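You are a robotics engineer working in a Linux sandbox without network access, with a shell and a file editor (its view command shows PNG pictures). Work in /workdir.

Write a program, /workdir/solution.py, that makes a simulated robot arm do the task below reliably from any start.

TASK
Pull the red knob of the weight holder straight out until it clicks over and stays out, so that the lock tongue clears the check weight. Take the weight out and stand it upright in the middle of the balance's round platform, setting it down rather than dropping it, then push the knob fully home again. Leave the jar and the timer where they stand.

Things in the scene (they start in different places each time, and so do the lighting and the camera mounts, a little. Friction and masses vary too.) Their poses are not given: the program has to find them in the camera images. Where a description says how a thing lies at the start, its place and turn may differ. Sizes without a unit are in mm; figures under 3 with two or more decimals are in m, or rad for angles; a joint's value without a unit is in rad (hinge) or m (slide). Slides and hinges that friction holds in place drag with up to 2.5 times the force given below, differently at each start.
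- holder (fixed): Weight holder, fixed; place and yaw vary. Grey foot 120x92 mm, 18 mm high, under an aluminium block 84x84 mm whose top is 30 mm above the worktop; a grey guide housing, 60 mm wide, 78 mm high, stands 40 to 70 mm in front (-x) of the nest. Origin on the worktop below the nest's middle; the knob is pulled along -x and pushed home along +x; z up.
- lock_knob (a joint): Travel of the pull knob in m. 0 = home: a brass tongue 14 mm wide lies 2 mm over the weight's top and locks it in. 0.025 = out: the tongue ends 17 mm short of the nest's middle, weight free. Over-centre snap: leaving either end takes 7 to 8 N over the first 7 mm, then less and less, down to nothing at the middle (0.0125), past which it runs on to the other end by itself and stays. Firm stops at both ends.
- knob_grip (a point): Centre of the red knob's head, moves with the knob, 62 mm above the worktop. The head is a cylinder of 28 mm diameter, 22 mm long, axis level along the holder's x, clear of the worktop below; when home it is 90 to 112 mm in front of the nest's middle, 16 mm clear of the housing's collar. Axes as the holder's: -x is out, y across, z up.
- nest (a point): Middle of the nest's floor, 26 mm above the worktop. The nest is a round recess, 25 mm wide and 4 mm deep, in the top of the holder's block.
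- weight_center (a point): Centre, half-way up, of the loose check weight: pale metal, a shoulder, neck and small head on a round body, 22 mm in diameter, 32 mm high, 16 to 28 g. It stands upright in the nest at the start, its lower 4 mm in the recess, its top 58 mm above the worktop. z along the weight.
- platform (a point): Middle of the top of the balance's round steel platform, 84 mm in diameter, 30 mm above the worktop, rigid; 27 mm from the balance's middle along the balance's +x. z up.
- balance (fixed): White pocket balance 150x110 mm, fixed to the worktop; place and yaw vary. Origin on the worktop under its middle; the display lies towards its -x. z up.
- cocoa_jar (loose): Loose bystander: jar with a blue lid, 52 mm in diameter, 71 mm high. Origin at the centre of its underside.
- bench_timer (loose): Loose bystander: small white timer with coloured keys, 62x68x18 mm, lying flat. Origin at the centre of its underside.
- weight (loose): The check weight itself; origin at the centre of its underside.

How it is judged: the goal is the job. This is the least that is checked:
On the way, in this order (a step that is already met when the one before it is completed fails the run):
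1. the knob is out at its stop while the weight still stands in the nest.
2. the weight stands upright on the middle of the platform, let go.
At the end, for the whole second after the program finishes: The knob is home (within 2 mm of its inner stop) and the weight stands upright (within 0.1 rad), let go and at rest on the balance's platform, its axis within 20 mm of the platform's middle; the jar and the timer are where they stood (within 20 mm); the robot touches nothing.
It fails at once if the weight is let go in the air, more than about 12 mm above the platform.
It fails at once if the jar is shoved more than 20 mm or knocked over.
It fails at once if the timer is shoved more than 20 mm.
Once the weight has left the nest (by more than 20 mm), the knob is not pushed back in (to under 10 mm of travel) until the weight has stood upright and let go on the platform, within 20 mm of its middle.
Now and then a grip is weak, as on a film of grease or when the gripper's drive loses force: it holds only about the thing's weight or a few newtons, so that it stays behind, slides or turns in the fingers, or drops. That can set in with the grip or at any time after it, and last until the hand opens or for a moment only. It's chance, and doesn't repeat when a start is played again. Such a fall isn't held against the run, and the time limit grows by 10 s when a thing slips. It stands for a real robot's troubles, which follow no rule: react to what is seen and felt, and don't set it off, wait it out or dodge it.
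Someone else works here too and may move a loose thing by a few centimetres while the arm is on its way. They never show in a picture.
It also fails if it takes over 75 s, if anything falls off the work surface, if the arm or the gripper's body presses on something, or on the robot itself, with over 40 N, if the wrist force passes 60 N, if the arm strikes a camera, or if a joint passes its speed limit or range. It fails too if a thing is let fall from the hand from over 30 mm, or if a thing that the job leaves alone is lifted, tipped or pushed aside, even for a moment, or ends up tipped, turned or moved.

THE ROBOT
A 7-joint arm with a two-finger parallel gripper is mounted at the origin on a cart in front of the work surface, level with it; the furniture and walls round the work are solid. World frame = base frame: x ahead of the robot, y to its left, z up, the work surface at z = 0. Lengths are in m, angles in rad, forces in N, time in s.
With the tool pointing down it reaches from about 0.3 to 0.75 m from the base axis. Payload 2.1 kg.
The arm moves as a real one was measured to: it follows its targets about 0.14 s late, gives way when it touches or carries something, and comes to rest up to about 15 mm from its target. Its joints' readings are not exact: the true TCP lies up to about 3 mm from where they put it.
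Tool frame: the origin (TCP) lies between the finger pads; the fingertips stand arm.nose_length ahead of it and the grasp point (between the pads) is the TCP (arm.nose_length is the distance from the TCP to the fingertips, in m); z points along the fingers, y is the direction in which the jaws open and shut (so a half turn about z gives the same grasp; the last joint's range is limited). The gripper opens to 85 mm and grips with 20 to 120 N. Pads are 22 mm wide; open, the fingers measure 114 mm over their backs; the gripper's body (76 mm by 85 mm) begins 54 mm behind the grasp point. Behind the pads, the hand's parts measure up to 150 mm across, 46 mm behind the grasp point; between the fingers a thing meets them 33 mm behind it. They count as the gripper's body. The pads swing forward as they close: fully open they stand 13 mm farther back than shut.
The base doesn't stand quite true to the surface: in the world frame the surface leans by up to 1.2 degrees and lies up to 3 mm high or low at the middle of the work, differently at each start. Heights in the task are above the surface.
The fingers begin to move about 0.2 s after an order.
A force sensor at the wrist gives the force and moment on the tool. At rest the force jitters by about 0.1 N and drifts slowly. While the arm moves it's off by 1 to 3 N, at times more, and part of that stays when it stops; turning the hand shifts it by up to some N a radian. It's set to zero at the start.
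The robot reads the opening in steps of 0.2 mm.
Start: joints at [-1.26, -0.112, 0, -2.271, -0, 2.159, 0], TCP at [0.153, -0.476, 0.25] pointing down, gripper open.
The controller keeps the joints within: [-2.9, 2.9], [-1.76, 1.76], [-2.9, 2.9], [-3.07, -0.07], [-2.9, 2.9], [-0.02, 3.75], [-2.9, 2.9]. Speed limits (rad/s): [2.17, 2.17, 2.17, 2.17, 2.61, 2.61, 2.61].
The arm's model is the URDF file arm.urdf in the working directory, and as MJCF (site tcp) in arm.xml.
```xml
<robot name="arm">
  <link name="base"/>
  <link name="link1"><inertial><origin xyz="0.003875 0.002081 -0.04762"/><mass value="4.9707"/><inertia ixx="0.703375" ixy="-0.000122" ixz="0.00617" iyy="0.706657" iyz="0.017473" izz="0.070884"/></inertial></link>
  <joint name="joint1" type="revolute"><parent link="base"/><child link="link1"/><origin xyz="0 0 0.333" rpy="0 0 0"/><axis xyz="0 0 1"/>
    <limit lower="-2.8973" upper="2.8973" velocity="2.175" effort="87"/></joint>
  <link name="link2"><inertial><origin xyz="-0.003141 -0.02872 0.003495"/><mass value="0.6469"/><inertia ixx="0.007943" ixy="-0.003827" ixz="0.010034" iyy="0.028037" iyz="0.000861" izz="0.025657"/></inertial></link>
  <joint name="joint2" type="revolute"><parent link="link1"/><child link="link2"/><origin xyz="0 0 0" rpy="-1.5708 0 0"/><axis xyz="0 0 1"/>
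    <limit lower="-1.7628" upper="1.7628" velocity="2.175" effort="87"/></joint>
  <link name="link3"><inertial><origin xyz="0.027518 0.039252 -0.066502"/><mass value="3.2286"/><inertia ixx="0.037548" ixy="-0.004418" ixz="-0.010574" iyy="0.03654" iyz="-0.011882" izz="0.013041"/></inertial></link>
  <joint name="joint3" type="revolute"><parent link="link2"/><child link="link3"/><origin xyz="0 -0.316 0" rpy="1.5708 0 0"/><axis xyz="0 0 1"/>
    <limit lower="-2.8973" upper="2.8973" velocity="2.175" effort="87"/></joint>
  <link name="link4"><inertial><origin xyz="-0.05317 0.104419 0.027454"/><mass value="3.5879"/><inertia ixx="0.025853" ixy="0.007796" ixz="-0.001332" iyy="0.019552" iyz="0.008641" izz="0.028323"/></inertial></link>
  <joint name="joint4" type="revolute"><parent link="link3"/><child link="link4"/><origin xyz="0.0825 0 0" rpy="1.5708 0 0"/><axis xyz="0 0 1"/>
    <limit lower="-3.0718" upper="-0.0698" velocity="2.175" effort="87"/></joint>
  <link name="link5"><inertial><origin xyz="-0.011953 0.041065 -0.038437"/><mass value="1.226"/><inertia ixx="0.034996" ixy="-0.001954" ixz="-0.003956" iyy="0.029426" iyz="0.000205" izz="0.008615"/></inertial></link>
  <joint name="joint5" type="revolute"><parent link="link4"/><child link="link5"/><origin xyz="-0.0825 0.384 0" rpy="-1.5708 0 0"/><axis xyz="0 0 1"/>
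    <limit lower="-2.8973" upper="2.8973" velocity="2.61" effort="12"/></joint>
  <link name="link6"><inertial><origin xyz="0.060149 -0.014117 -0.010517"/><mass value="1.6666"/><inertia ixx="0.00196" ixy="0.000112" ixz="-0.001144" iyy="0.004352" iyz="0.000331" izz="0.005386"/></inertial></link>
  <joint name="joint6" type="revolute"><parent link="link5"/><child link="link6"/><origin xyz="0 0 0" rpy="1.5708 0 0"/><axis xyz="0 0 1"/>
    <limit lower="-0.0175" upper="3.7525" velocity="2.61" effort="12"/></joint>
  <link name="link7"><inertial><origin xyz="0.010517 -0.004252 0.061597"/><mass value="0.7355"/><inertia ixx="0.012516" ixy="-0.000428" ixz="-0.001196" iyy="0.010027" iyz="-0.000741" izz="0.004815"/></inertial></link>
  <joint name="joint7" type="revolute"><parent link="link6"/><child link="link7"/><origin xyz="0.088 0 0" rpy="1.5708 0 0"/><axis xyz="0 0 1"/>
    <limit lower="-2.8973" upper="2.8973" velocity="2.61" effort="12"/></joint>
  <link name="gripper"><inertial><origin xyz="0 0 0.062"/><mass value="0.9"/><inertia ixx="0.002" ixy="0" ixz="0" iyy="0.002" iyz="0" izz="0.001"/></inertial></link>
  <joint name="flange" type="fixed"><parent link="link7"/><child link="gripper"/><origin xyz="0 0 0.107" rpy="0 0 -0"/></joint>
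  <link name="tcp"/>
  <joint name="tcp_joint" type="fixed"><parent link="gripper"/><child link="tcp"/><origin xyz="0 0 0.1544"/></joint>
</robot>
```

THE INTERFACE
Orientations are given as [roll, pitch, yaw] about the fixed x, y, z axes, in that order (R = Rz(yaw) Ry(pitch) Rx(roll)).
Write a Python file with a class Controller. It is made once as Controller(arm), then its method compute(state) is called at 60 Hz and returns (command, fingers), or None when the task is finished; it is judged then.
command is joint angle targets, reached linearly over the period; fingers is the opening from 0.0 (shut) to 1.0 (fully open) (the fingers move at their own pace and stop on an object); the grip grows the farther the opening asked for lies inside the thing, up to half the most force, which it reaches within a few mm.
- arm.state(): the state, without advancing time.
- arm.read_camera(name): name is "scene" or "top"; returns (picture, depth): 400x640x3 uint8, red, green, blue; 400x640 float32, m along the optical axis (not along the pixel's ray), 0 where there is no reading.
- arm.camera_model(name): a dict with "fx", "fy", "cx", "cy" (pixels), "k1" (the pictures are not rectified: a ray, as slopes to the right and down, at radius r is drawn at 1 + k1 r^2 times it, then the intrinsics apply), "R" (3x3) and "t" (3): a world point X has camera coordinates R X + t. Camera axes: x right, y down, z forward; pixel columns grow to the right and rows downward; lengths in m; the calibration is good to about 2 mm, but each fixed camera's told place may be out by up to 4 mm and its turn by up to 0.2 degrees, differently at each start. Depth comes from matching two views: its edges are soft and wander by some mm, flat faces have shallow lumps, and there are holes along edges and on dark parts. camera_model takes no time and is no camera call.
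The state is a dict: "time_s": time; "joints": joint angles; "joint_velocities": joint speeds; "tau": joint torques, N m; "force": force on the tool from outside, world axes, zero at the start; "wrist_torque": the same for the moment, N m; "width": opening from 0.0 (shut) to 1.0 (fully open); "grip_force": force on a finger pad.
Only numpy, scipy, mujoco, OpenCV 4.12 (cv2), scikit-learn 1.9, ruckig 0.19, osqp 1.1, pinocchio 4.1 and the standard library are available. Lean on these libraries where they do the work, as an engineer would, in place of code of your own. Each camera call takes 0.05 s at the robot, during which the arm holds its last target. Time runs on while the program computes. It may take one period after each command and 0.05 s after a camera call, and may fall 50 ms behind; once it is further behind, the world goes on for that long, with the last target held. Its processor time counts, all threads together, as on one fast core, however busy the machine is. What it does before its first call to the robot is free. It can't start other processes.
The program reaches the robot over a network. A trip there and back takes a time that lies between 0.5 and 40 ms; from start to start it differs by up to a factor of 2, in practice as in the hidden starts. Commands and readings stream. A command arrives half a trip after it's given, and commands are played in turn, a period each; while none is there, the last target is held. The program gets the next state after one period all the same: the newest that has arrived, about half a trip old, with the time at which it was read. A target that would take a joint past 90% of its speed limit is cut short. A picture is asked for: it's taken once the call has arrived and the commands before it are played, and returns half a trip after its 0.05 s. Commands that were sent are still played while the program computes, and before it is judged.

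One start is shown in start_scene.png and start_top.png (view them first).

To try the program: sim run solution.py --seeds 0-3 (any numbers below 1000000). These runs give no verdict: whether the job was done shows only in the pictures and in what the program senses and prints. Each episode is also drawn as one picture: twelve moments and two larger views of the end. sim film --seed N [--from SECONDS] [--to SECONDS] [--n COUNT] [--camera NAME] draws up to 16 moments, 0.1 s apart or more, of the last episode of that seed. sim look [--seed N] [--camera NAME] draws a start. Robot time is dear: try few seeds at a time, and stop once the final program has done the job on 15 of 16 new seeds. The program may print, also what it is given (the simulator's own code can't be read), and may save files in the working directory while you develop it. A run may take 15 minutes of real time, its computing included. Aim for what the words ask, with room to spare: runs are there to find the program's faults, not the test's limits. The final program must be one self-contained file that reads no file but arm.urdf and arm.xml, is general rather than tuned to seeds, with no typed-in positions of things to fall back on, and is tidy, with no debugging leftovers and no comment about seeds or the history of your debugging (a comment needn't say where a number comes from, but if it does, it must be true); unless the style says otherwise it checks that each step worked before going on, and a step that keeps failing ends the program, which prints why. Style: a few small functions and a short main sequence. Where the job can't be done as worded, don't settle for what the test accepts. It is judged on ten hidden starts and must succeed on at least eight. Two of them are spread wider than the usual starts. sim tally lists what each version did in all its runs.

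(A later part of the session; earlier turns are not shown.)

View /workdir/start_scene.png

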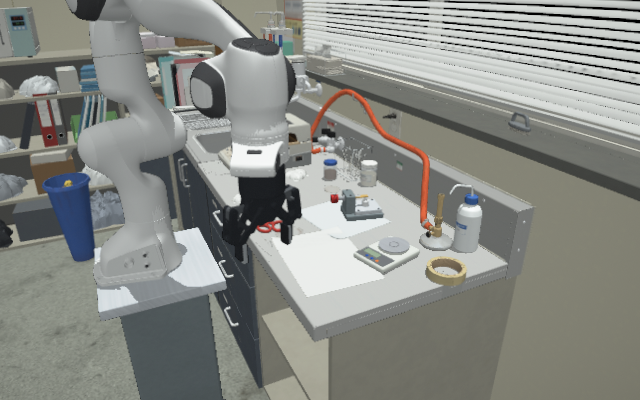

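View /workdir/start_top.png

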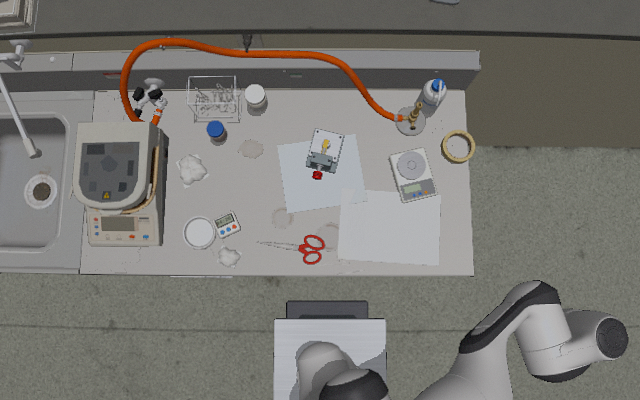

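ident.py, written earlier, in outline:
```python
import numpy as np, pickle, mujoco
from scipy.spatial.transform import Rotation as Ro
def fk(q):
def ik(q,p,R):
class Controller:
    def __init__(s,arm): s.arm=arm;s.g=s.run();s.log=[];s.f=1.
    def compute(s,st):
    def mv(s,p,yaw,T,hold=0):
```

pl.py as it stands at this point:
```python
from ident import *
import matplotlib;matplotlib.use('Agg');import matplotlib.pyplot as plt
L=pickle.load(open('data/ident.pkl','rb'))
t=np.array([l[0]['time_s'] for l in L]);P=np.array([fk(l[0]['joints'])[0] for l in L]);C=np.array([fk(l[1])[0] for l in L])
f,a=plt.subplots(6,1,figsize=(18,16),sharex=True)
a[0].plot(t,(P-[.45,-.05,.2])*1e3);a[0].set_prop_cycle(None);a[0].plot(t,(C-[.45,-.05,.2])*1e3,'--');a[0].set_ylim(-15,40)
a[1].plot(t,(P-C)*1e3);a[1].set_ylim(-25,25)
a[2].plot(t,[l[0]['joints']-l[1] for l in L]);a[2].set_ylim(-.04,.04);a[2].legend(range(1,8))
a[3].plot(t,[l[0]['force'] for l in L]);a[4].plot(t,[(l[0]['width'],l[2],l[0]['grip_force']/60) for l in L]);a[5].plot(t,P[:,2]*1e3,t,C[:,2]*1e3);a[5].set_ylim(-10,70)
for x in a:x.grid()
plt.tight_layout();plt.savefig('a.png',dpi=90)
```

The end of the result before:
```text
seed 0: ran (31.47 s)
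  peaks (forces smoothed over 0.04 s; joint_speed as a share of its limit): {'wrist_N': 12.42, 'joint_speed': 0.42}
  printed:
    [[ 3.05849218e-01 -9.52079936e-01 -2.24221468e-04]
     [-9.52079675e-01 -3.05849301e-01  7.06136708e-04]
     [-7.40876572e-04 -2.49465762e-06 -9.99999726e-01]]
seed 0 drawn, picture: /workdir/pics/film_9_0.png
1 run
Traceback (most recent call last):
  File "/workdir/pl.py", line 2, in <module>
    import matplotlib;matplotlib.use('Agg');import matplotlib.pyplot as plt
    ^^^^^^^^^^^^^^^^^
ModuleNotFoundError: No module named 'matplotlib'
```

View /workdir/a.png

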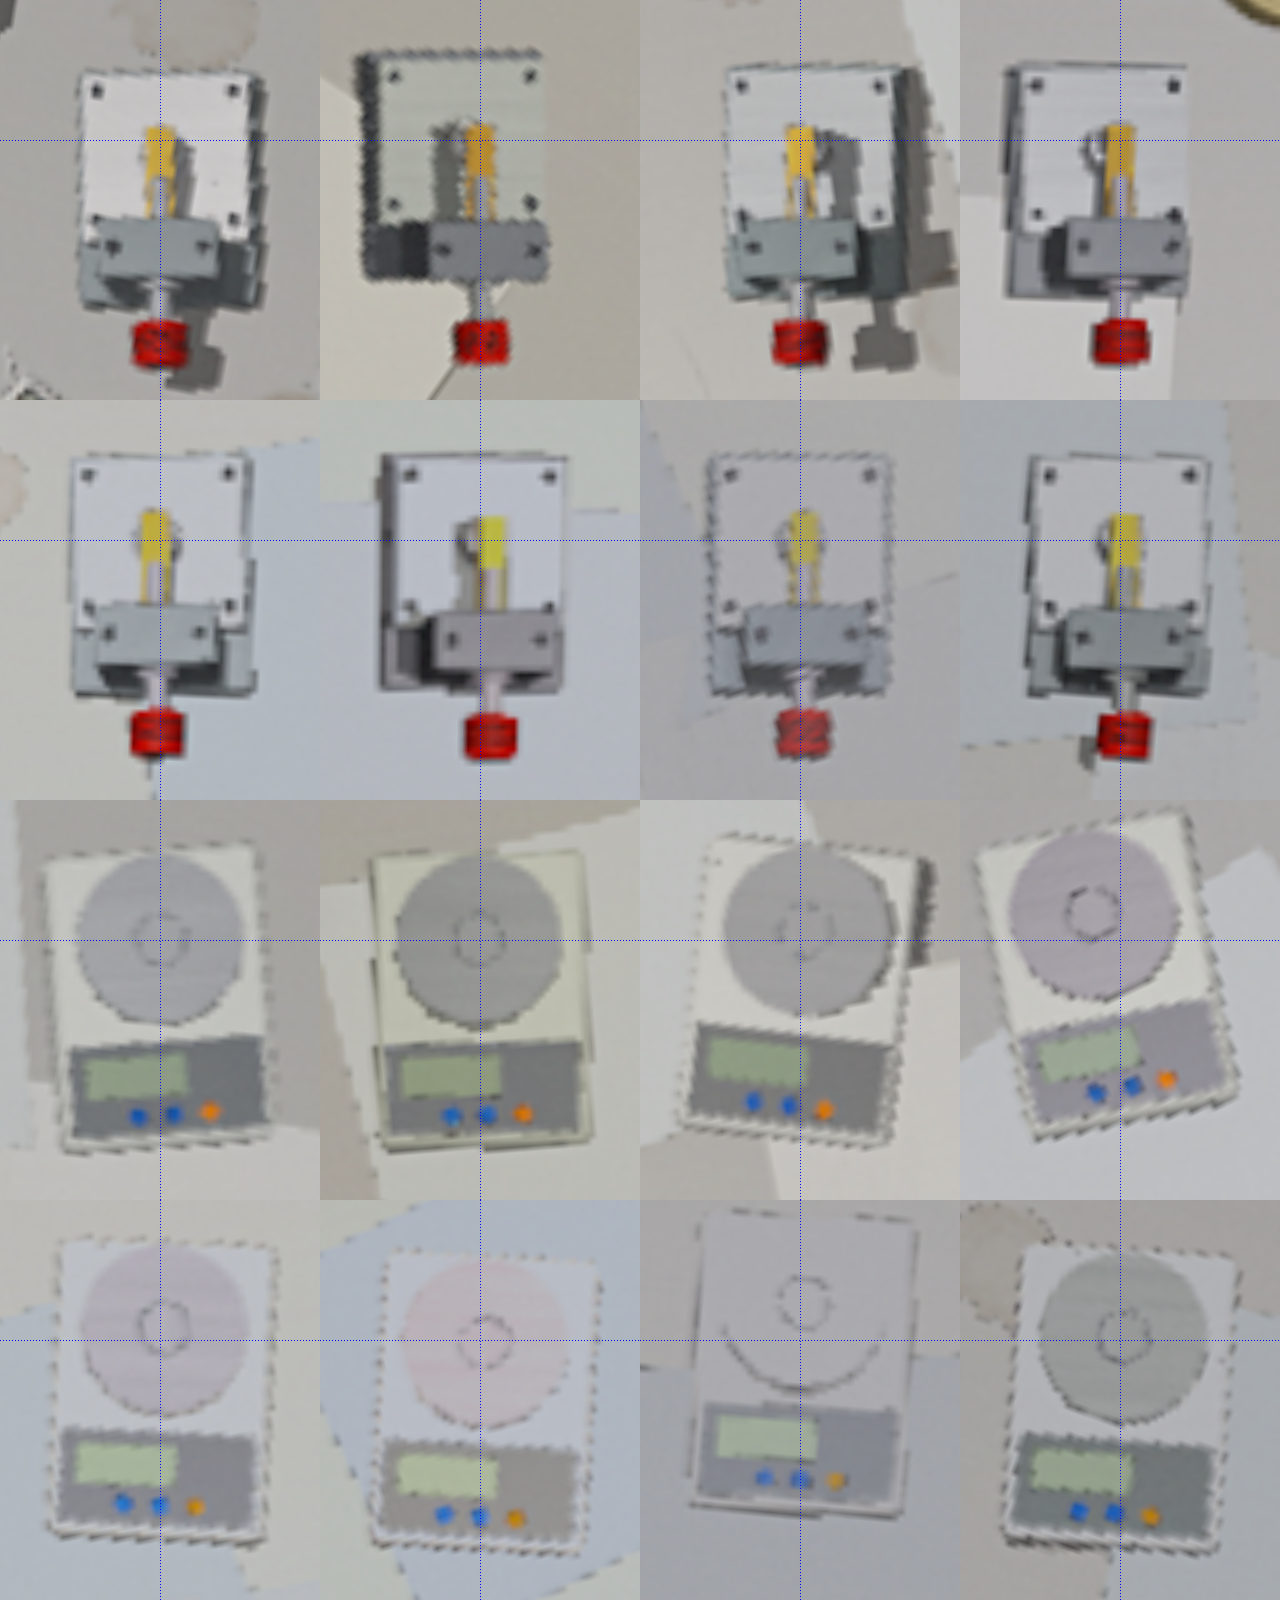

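```bash
cd /workdir; cat > plot.py <<'E'
import numpy as np,cv2
COL=[(0,0,220),(0,160,0),(220,0,0),(0,160,220),(200,0,200),(180,180,0),(0,0,0)]
def plot(t,panels,fn='a.png',W=1700,Hh=270,tl=None):
    out=[];t0,t1=tl or (t[0],t[-1])
    for name,Y,lo,hi in panels:
        im=np.full((Hh,W,3),255,np.uint8);Y=np.array(Y).reshape(len(t),-1)
        for s in range(int(t0),int(t1)+1):
            x=int((s-t0)/(t1-t0)*W);cv2.line(im,(x,0),(x,Hh),(225,)*3);cv2.putText(im,str(s),(x,Hh-4),0,.4,(0,0,0))
        for v in np.linspace(lo,hi,11):
            y=int((hi-v)/(hi-lo)*Hh);cv2.line(im,(0,y),(W,y),(225,)*3);cv2.putText(im,f'{v:.3g}',(0,y),0,.4,(0,0,0))
        for j in range(Y.shape[1]):
            cv2.polylines(im,[np.c_[(t-t0)/(t1-t0)*W,np.clip((hi-Y[:,j])/(hi-lo),-1,2)*Hh].astype(np.int32)],False,COL[j%7],1,cv2.LINE_AA)
        cv2.putText(im,name,(60,18),0,.6,(0,0,0));im[-1]=0;out.append(im)
    cv2.imwrite(fn,np.vstack(out))
E
cat > pl.py <<'E'
from ident import *
from plot import plot
L=pickle.load(open('data/ident.pkl','rb'))
t=np.array([l[0]['time_s'] for l in L]);P=np.array([fk(l[0]['joints'])[0] for l in L]);C=np.array([fk(l[1])[0] for l in L])
o=[.45,-.05,.2]
plot(t,[('pos',np.c_[P-o,C-o]*1e3,-10,40),('err',(P-C)*1e3,-25,25),('qerr',[l[0]['joints']-l[1] for l in L],-.05,.05),('F',[l[0]['force'] for l in L],-5,15),('w',[(l[0]['width'],l[2],l[0]['grip_force']/60) for l in L],0,1),('z',np.c_[P[:,2],C[:,2]]*1e3,-30,70)])
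E
python3 pl.py
```

View /workdir/a.png

View /workdir/pics/film_9_0.png

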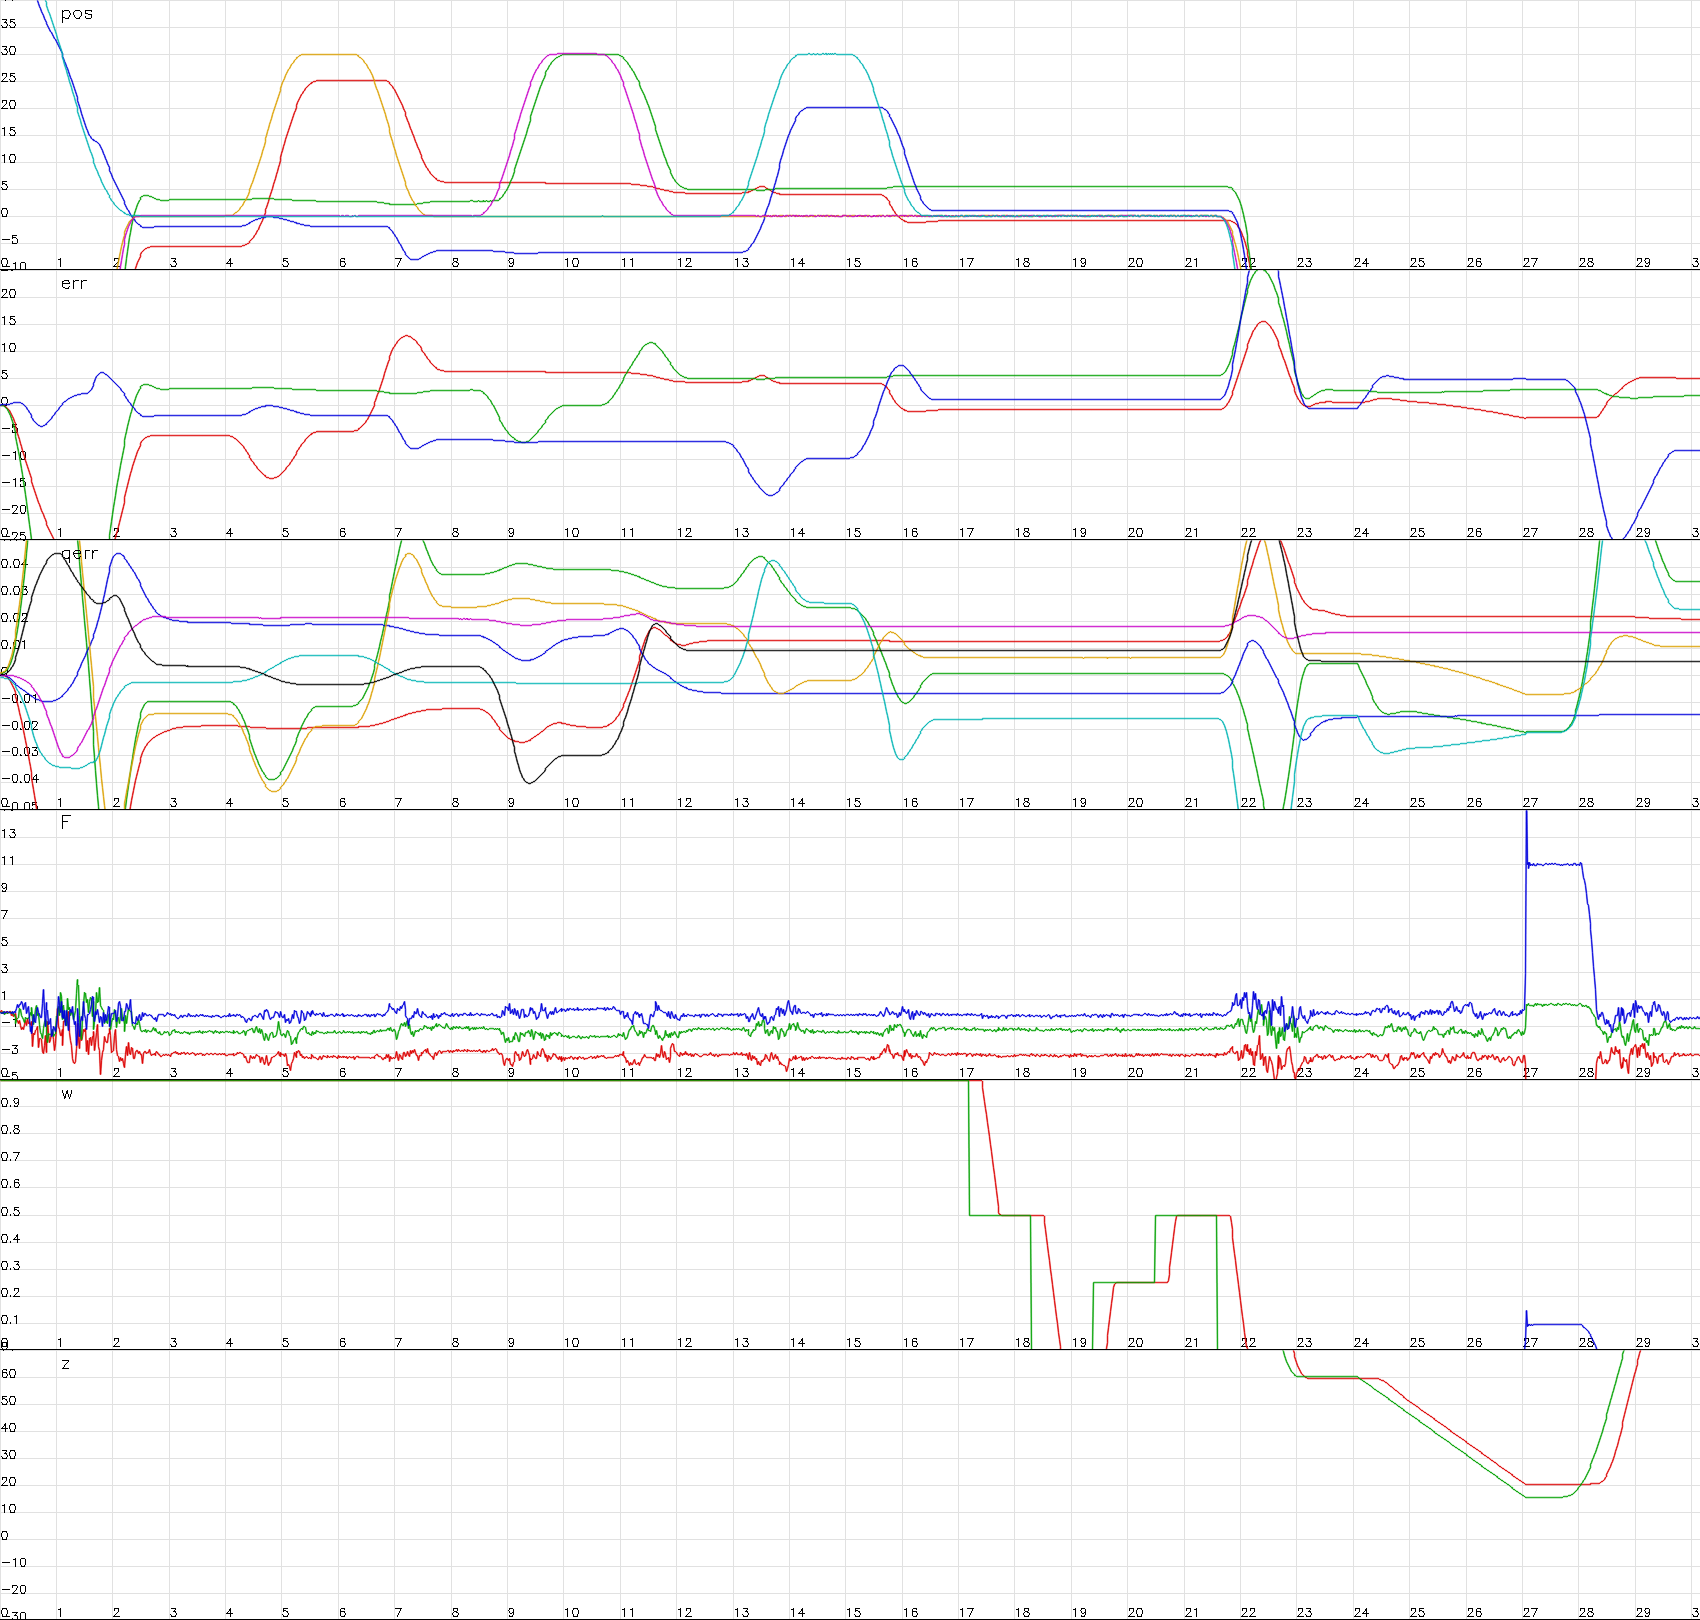

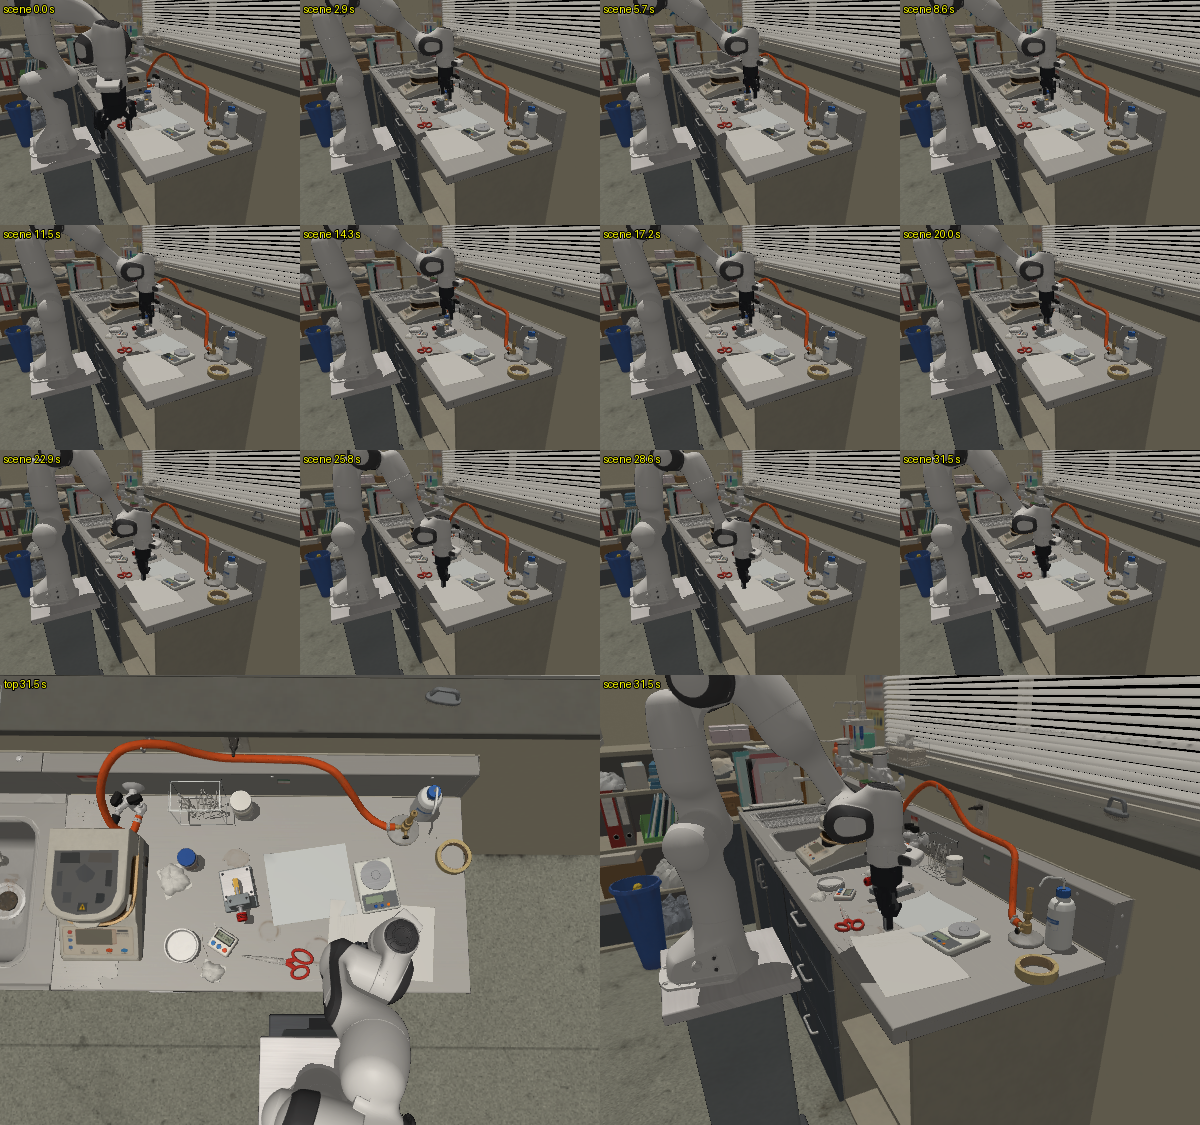

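```bash
cd /workdir; cat > fit.py <<'E'
from ident import *
from plot import plot
L=pickle.load(open('data/ident.pkl','rb'))
t=np.array([l[0]['time_s'] for l in L]);Q=np.array([l[0]['joints'] for l in L]);V=np.array([l[0]['joint_velocities'] for l in L]);C=np.array([l[1] for l in L])
Kq=np.diag([40,30,50,25,35,25,10.]);Dq=np.diag([4,6,5,5,3,2,1.]);Kx=np.diag([750]*3+[15]*3);Dx=np.diag([37]*3+[2]*3)
Cd=np.roll(C,2,0);Cd[:2]=C[0]
T=[]
for q,v,c in zip(Q,V,Cd):
    J=fk(q)[2];T.append((Kq+J.T@Kx@J)@(c-q)-(Dq+J.T@Dx@J)@v)
T=np.array(T)
plot(t,[(f'j{j+1}',np.c_[T[:,j],V[:,j]*20],-4,4) for j in range(7)],Hh=220)
E
python3 fit.py
```

View /workdir/a.png

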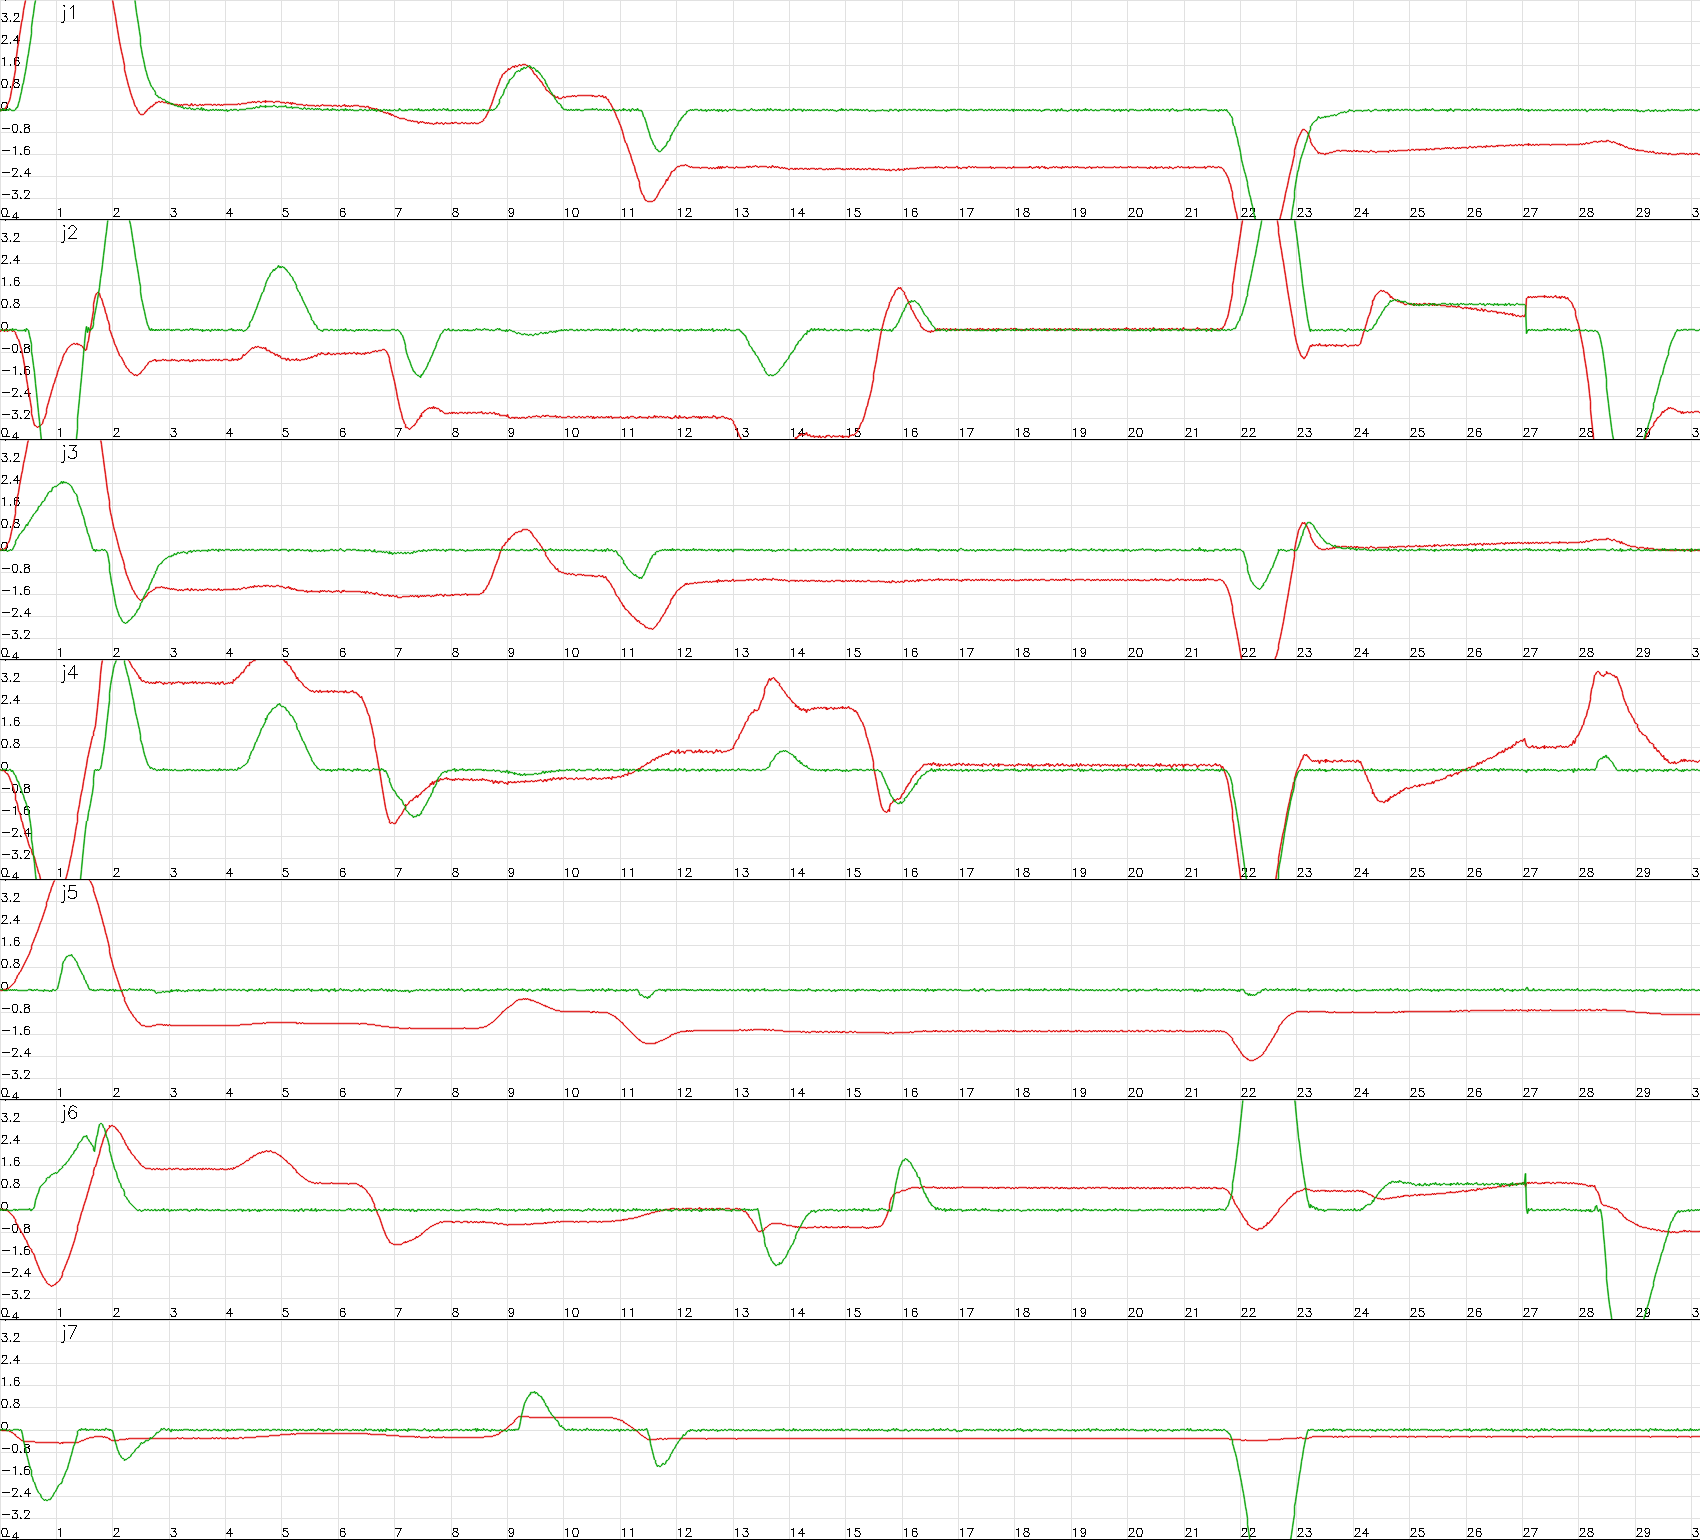

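```bash
cd /workdir; cat >> fit.py <<'E'
from scipy.ndimage import gaussian_filter1d as gf
A=gf(V,1.5,axis=0,order=1)*60
def Jat(q,off):
    p,R,J=fk(q);r=-R[:,2]*off;J=J.copy();J[:3]+=np.cross(J[3:].T,r).T;return J
MA=[]
for q,v,a in zip(Q,V,A):
    D.qpos[:]=q;D.qvel[:]=v;M.opt.gravity[:]=0;mujoco.mj_forward(M,D);o=np.zeros(7);mujoco.mj_mulM(M,D,o,a);MA.append(o+D.qfrc_bias)
MA=np.array(MA)
for off in (0,.1544):
  for dl in (1,2,3,4):
    Cd=np.roll(C,dl,0);Cd[:dl]=C[0];T=[]
    for q,v,c in zip(Q,V,Cd):
        J=Jat(q,off);T.append((Kq+J.T@Kx@J)@(c-q)-(Dq+J.T@Dx@J)@v)
    T=np.array(T)-MA;r=[];cs=[]
    for j in range(7):
        s=(abs(V[:,j])>.01)&(t<26.9);X=np.c_[np.sign(V[s,j]),np.ones(s.sum()),V[s,j]];c=np.linalg.lstsq(X,T[s,j],rcond=None)[0];r.append((T[s,j]-X@c).std());cs.append(c)
    print(off,dl,np.round(r,2));print(np.round(cs,2).T)
E
python3 fit.py
```

```text
0 1 [1.56 1.77 3.   1.02 0.08 1.22 0.12]
[[ 1.310e+00  2.000e+00  1.890e+00  1.840e+00  3.280e+00  6.300e-01
   4.500e-01]
 [-6.100e-01 -1.070e+00  1.510e+00  1.060e+00  1.410e+00 -6.000e-02
   2.000e-02]
 [ 1.412e+01  5.300e-01  3.019e+01  1.287e+01  9.810e+00 -1.790e+00
   5.000e-02]]
0 2 [1.16 1.51 2.41 0.78 0.05 1.1  0.05]
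[[ 1.26  1.96  1.71  1.77  3.    0.64  0.41]
 [-0.65 -1.17  1.03  1.12  1.16 -0.06  0.05]
 [11.11 -0.12 22.36 10.74  6.98 -1.73  0.04]]
0 3 [0.8  1.25 1.82 0.57 0.03 0.98 0.03]
[[ 1.21  1.93  1.52  1.7   2.71  0.64  0.37]
 [-0.69 -1.27  0.55  1.19  0.9  -0.05  0.08]
 [ 8.07 -0.83 14.78  8.56  4.33 -1.67  0.02]]
0 4 [0.49 1.   1.23 0.39 0.02 0.85 0.1 ]
[[ 1.17  1.91  1.34  1.63  2.42  0.64  0.34]
 [-0.72 -1.38  0.08  1.25  0.65 -0.04  0.11]
 [ 5.   -1.58  7.47  6.31  1.86 -1.58  0.01]]
0.1544 1 [1.49 1.25 2.99 1.09 0.05 0.4  0.12]
[[ 1.430e+00  2.480e+00  1.650e+00  1.640e+00  1.320e+00  3.600e-01
   4.500e-01]
 [-1.300e-01 -1.450e+00  1.860e+00  6.400e-01  2.400e-01  8.000e-02
   2.000e-02]
 [ 1.249e+01  4.240e+00  3.357e+01  9.230e+00  3.290e+00 -1.150e+00
   5.000e-02]]
0.1544 2 [1.08 1.02 2.34 0.89 0.03 0.35 0.05]
[[ 1.37  2.44  1.46  1.58  1.33  0.36  0.41]
 [-0.17 -1.52  1.33  0.71  0.24  0.08  0.05]
 [ 9.46  3.27 24.95  7.5   2.13 -1.16  0.04]]
0.1544 3 [0.71 0.8  1.68 0.7  0.01 0.3  0.03]
[[ 1.33  2.4   1.27  1.51  1.33  0.36  0.37]
 [-0.21 -1.6   0.81  0.78  0.23  0.08  0.08]
 [ 6.4   2.24 16.59  5.73  1.   -1.17  0.02]]
0.1544 4 [0.42 0.59 1.03 0.54 0.01 0.25 0.1 ]
[[ 1.29  2.37  1.08  1.44  1.33  0.36  0.34]
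 [-0.25 -1.67  0.29  0.85  0.23  0.08  0.11]
 [ 3.3   1.15  8.53  3.93 -0.09 -1.17  0.01]]
```

```bash
cd /workdir; cat >> fit.py <<'E'
print('----')
from scipy.optimize import least_squares
for off in (0,.1544):
  Js=np.array([Jat(q,off) for q in Q]);Cd=np.roll(C,3,0);Cd[:3]=C[0]
  def res(x):
    kx=np.array([x[0]]*3+[x[1]]*3);dx=np.array([x[2]]*3+[x[3]]*3)
    w=kx*np.einsum('nij,nj->ni',Js,Cd-Q)-dx*np.einsum('nij,nj->ni',Js,V)
    T=np.einsum('nij,ni->nj',Js,w)+(Cd-Q)@Kq-V@Dq-MA-x[4:11]*np.sign(V)-x[11:18]
    return T[(abs(V)>.01)&(t<26.9)[:,None]]
  r=least_squares(res,np.r_[750,15,37,2,np.ones(7),np.zeros(7)]);print(off,r.x.round(2),r.fun.std())
E
python3 fit.py | sed -n '/----/,$p'
```

```text
----
0 [ 3.6935e+02  2.7530e+01  3.5990e+01  3.4800e+00  8.9000e-01  1.1500e+00
  5.1000e-01  8.7000e-01  1.5600e+00  7.2000e-01  5.3000e-01 -7.0000e-02
 -1.2000e+00 -2.8000e-01  8.5000e-01 -5.0000e-02  7.0000e-02  6.0000e-02] 0.20300327741927873
0.1544 [ 4.6259e+02  1.7650e+01  4.3290e+01  2.0600e+00  1.0200e+00  1.6700e+00
  6.1000e-01  9.8000e-01  1.0700e+00  5.0000e-01  4.3000e-01  0.0000e+00
 -1.3700e+00 -2.3000e-01  6.7000e-01 -4.0000e-02  7.0000e-02  5.0000e-02] 0.11774087340514632
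```

```bash
cd /workdir; cat > surr.py <<'E'
from ident import *
import itertools,collections
m=mujoco.MjModel.from_xml_path('arm.xml');m.opt.gravity[:]=0;m.opt.timestep=1/480;m.dof_frictionloss[:]=[1.02,1.67,.61,.98,1.07,.5,.43];m.dof_solimp[:,:2]=.999;m.dof_solref[:,0]=.005;m.opt.noslip_iterations=3
bias=np.array([0,-1.37,-.23,.67,-.04,.07,.05]);Kq=np.array([40,30,50,25,35,25,10.]);Dq=np.array([4,6,5,5,3,2,1.]);kx=np.array([460]*3+[17.6]*3);dx=np.array([43]*3+[2.]*3)
m.dof_damping[:]=Dq
def traj():
    q=np.array([-1.26,-.112,0,-2.271,0,2.159,0]);p,R,_=fk(q);y=-1.26;Q=[];seg=[]
    for g,yy,T,h in (([.45,.2,.13],.3,1.8,.8),([.45,.2,.06],.3,.9,.8),([.425,.19,.06],.3,1,.8),([.425,.19,.12],.3,.7,.2),([.55,.22,.11],.3,.9,.6),([.55,.22,.05],.3,1,.8),([.55,.22,.08],.3,.6,.2),([.66,0,.08],.3,1.5,.6),([.66,0,.05],.3,1.2,.8)):
        n=int(T*60);p0,y0=p,y
        for i in range(1,n+1+int(h*60)):
            u=min(i/n,1);u=u**3*(10-15*u+6*u*u);p=p0+(np.array(g)-p0)*u;y=y0+(yy-y0)*u;q=ik(q,p,Ro.from_euler('xyz',[np.pi,0,y]).as_matrix());Q.append(q)
        seg.append(len(Q)-1)
    return np.array(Q),seg
Q,seg=traj();PQ=np.array([fk(q)[0] for q in Q])
def run(kp,ki,kd,ff,dl=3,lag=9,cap=.01):
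    d=mujoco.MjData(m);d.qpos[:]=Q[0];buf=collections.deque([Q[0]]*dl);I=np.zeros(7);J=np.zeros((6,7));out=[];rot=[];mujoco.mj_forward(m,d)
    for i,q in enumerate(Q):
        r=Q[max(i-lag,0)];vr=(Q[max(i-lag+1,0)]-r)*60;e=r-d.qpos;I+=ki*np.clip(e,-cap,cap)/60
        v=(q-Q[max(i-1,0)])*60
        buf.append(q+kp*e+I+kd*(vr-d.qvel)+ff*np.tanh(v/.02));c=buf.popleft()
        for _ in range(8):
            mujoco.mj_jacBody(m,d,J[:3],J[3:],8)
            d.qfrc_applied[:]=Kq*(c-d.qpos)+J.T@(kx*(J@(c-d.qpos))-dx*(J@d.qvel))-bias+d.qfrc_bias;mujoco.mj_step(m,d)
        a=fk(d.qpos);out.append(a[0]-PQ[max(i-lag,0)]);rot.append(np.linalg.norm(a[2][3:]@e))
    return np.array(out)*1e3,np.array(rot)
if __name__=='__main__':
  for kp,ki,kd,cap in itertools.product((0,1,2),(4,8,14),(0,.1,.2),(.01,)):
    s=''
    for dl in (2,4):
        o,r=run(kp,ki,kd,0,dl,cap=cap);n=np.linalg.norm(o,axis=1);s+=f' | rms {np.sqrt((n[160:]**2).mean()):.1f} max {n[160:].max():.1f} end {n[seg][[0,1,2,4,5,7,8]].round(1)} rot {r[seg].max():.3f}'
    print(kp,ki,kd,s)
E
python3 surr.py
```

```text
0 4 0  | rms 7.3 max 24.5 end [1.7 2.3 0.3 3.7 3.2 3.7 1.3] rot 0.019 | rms 9.2 max 30.4 end [5.4 2.9 1.  6.8 5.9 5.8 3.2] rot 0.022
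0 4 0.1  | rms 5.7 max 17.3 end [7.4 4.8 2.1 3.3 3.4 3.3 1.8] rot 0.013 | rms 7.6 max 22.1 end [6.6 7.6 2.6 5.2 5.9 3.  2.7] rot 0.015
0 4 0.2  | rms 894.3 max 1551.0 end [ 512.5  824.3 1025.5  518.5 1180.  1305.1  680.3] rot 15.115 | rms 966.7 max 1671.2 end [1052.9  483.7  735.2 1104.5 1011.   476.5 1328.4] rot 9.822
0 8 0  | rms 7.9 max 24.3 end [6.9 2.  5.2 4.6 5.3 2.7 2.5] rot 0.028 | rms 11.9 max 30.1 end [ 9.2  7.9  7.4  4.8  8.8 14.5 10.2] rot 0.028
0 8 0.1  | rms 5.9 max 16.9 end [2.6 3.6 1.4 2.3 2.  9.  4.2] rot 0.013 | rms 9.0 max 22.8 end [5.  4.  3.5 1.2 4.8 7.1 2.8] rot 0.026
0 8 0.2  | rms 874.2 max 1483.7 end [368.2 584.2 768.8 815.1 705.6 804.3 794.7] rot 17.051 | rms 936.2 max 1595.8 end [1004.4  587.3  658.5  633.4 1040.6 1055.   649.4] rot 9.175
0 14 0  | rms 16.6 max 33.4 end [15.   6.4 18.5 17.   9.3 15.  17.6] rot 0.031 | rms 18.8 max 40.0 end [16.8  8.9 15.3 23.8 20.3 22.8  8.2] rot 0.056
0 14 0.1  | rms 7.2 max 15.8 end [ 5.9  4.7  2.3  9.7 10.3  2.7  5.2] rot 0.019 | rms 11.4 max 26.7 end [10.2  8.1  5.2  8.4  9.6  7.3 13.1] rot 0.035
0 14 0.2  | rms 873.1 max 1559.3 end [ 534.9  604.5  601.7  612.2 1163.1 1019.2 1090.2] rot 14.040 | rms 911.1 max 1539.1 end [1210.3  760.7  720.5 1273.5 1191.4 1011.5  873.3] rot 13.977
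1 4 0  | rms 3.7 max 11.0 end [1.5 0.6 0.6 2.5 0.6 1.7 0.2] rot 0.010 | rms 4.7 max 14.4 end [2.3 2.3 1.1 3.9 1.  2.6 0.6] rot 0.010
1 4 0.1  | rms 3.0 max 9.3 end [0.8 2.1 0.5 1.4 0.9 1.4 0.3] rot 0.009 | rms 3.7 max 12.2 end [0.4 2.9 1.  0.9 2.  1.4 0.6] rot 0.008
1 4 0.2  | rms 916.7 max 1605.7 end [ 621.4  697.6  835.9 1102.5  968.1  863.7  718.1] rot 14.958 | rms 894.9 max 1609.3 end [ 722.7  757.3  546.4 1393.7  595.5 1497.  1018.5] rot 14.800
1 8 0  | rms 3.6 max 8.7 end [3.1 1.2 0.5 4.6 0.9 1.8 0.7] rot 0.005 | rms 5.5 max 13.8 end [2.5 1.9 1.5 4.8 1.9 5.  0.9] rot 0.008
1 8 0.1  | rms 3.1 max 9.2 end [0.7 1.6 0.9 4.1 0.6 1.7 0.5] rot 0.005 | rms 4.0 max 10.5 end [0.8 1.3 1.5 3.7 0.8 2.5 0.9] rot 0.006
1 8 0.2  | rms 895.8 max 1557.5 end [ 906.  1029.2 1044.9  227.8  582.5 1193.7 1036.3] rot 14.253 | rms 909.1 max 1610.1 end [ 911.4  817.9 1091.3 1363.8  817.2  469.3 1478.6] rot 11.993
1 14 0  | rms 5.0 max 11.9 end [6.8 0.8 1.8 3.9 0.8 3.3 2.9] rot 0.011 | rms 11.0 max 22.7 end [ 4.9  5.4  7.9 13.1 11.6 11.  13.8] rot 0.024
1 14 0.1  | rms 3.0 max 7.7 end [1.  1.1 1.  3.9 0.7 1.  0.5] rot 0.005 | rms 4.7 max 9.9 end [0.9 2.1 2.5 9.7 2.3 1.5 1. ] rot 0.011
1 14 0.2  | rms 877.1 max 1638.8 end [ 950.6  418.3  756.5 1107.1  900.6  309.7  720.3] rot 16.257 | rms 916.5 max 1620.8 end [ 788.   614.  1209.8  420.5 1049.2 1152.2  483. ] rot 10.149
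2 4 0  | rms 2.5 max 6.8 end [1.7 0.9 1.  1.  0.6 1.4 0.1] rot 0.005 | rms 745.4 max 1637.3 end [  17.7    9.2   45.7  139.1 1167.9 1226.5 1199.4] rot 3.396
2 4 0.1  | rms 2.2 max 6.9 end [1.  1.  0.4 0.6 0.2 1.2 0.2] rot 0.005 | rms 2.7 max 9.1 end [1.8 1.  0.5 0.8 0.9 0.8 0.3] rot 0.006
2 4 0.2  | rms 893.4 max 1592.0 end [1017.8 1235.1  531.5 1027.8 1347.4  502.3  438.1] rot 17.175 | rms 882.3 max 1522.3 end [ 577.7 1143.8  613.7  287.9 1038.1  909.3  859.2] rot 9.830
2 8 0  | rms 2.8 max 8.9 end [1.5 0.4 0.2 1.5 0.9 1.7 0.8] rot 0.007 | rms 804.9 max 1680.3 end [  31.5   43.1  293.2 1132.6  350.9  677.2 1108.5] rot 3.392
2 8 0.1  | rms 2.3 max 7.1 end [0.9 1.2 0.5 2.8 0.2 1.  0.2] rot 0.004 | rms 2.9 max 7.1 end [1.9 0.9 0.3 4.1 0.9 1.5 1. ] rot 0.007
2 8 0.2  | rms 915.7 max 1637.7 end [ 963.3  695.2 1237.8  803.2  831.4 1314.3 1551.1] rot 14.982 | rms 895.9 max 1628.0 end [ 971.8  612.7  614.5  844.3  827.9 1213.   782.8] rot 11.820
2 14 0  | rms 4.1 max 11.0 end [1.3 1.2 0.5 3.8 0.3 8.7 4. ] rot 0.013 | rms 791.3 max 1578.4 end [  39.7  226.2  857.5  793.4  966.6 1050.5  512.2] rot 5.546
2 14 0.1  | rms 2.3 max 6.2 end [0.5 0.5 0.  0.2 0.6 0.7 0.2] rot 0.005 | rms 3.1 max 9.0 end [1.9 0.7 0.3 3.8 0.4 1.6 1.1] rot 0.006
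2 14 0.2  | rms 881.0 max 1606.9 end [687.6 898.9 415.1 624.8 979.9 452.6 211.6] rot 18.363 | rms 883.8 max 1649.1 end [ 362.5  834.5  814.3  629.4  860.1  472.7 1094. ] rot 12.171
WARNING: Nan, Inf or huge value in QACC at DOF 0. The simulation is unstable. Time = 11.2875.

WARNING: Nan, Inf or huge value in QACC at DOF 0. The simulation is unstable. Time = 2.8854.

WARNING: Nan, Inf or huge value in QACC at DOF 2. The simulation is unstable. Time = 7.2979.

WARNING: Nan, Inf or huge value in QACC at DOF 0. The simulation is unstable. Time = 3.7854.
```

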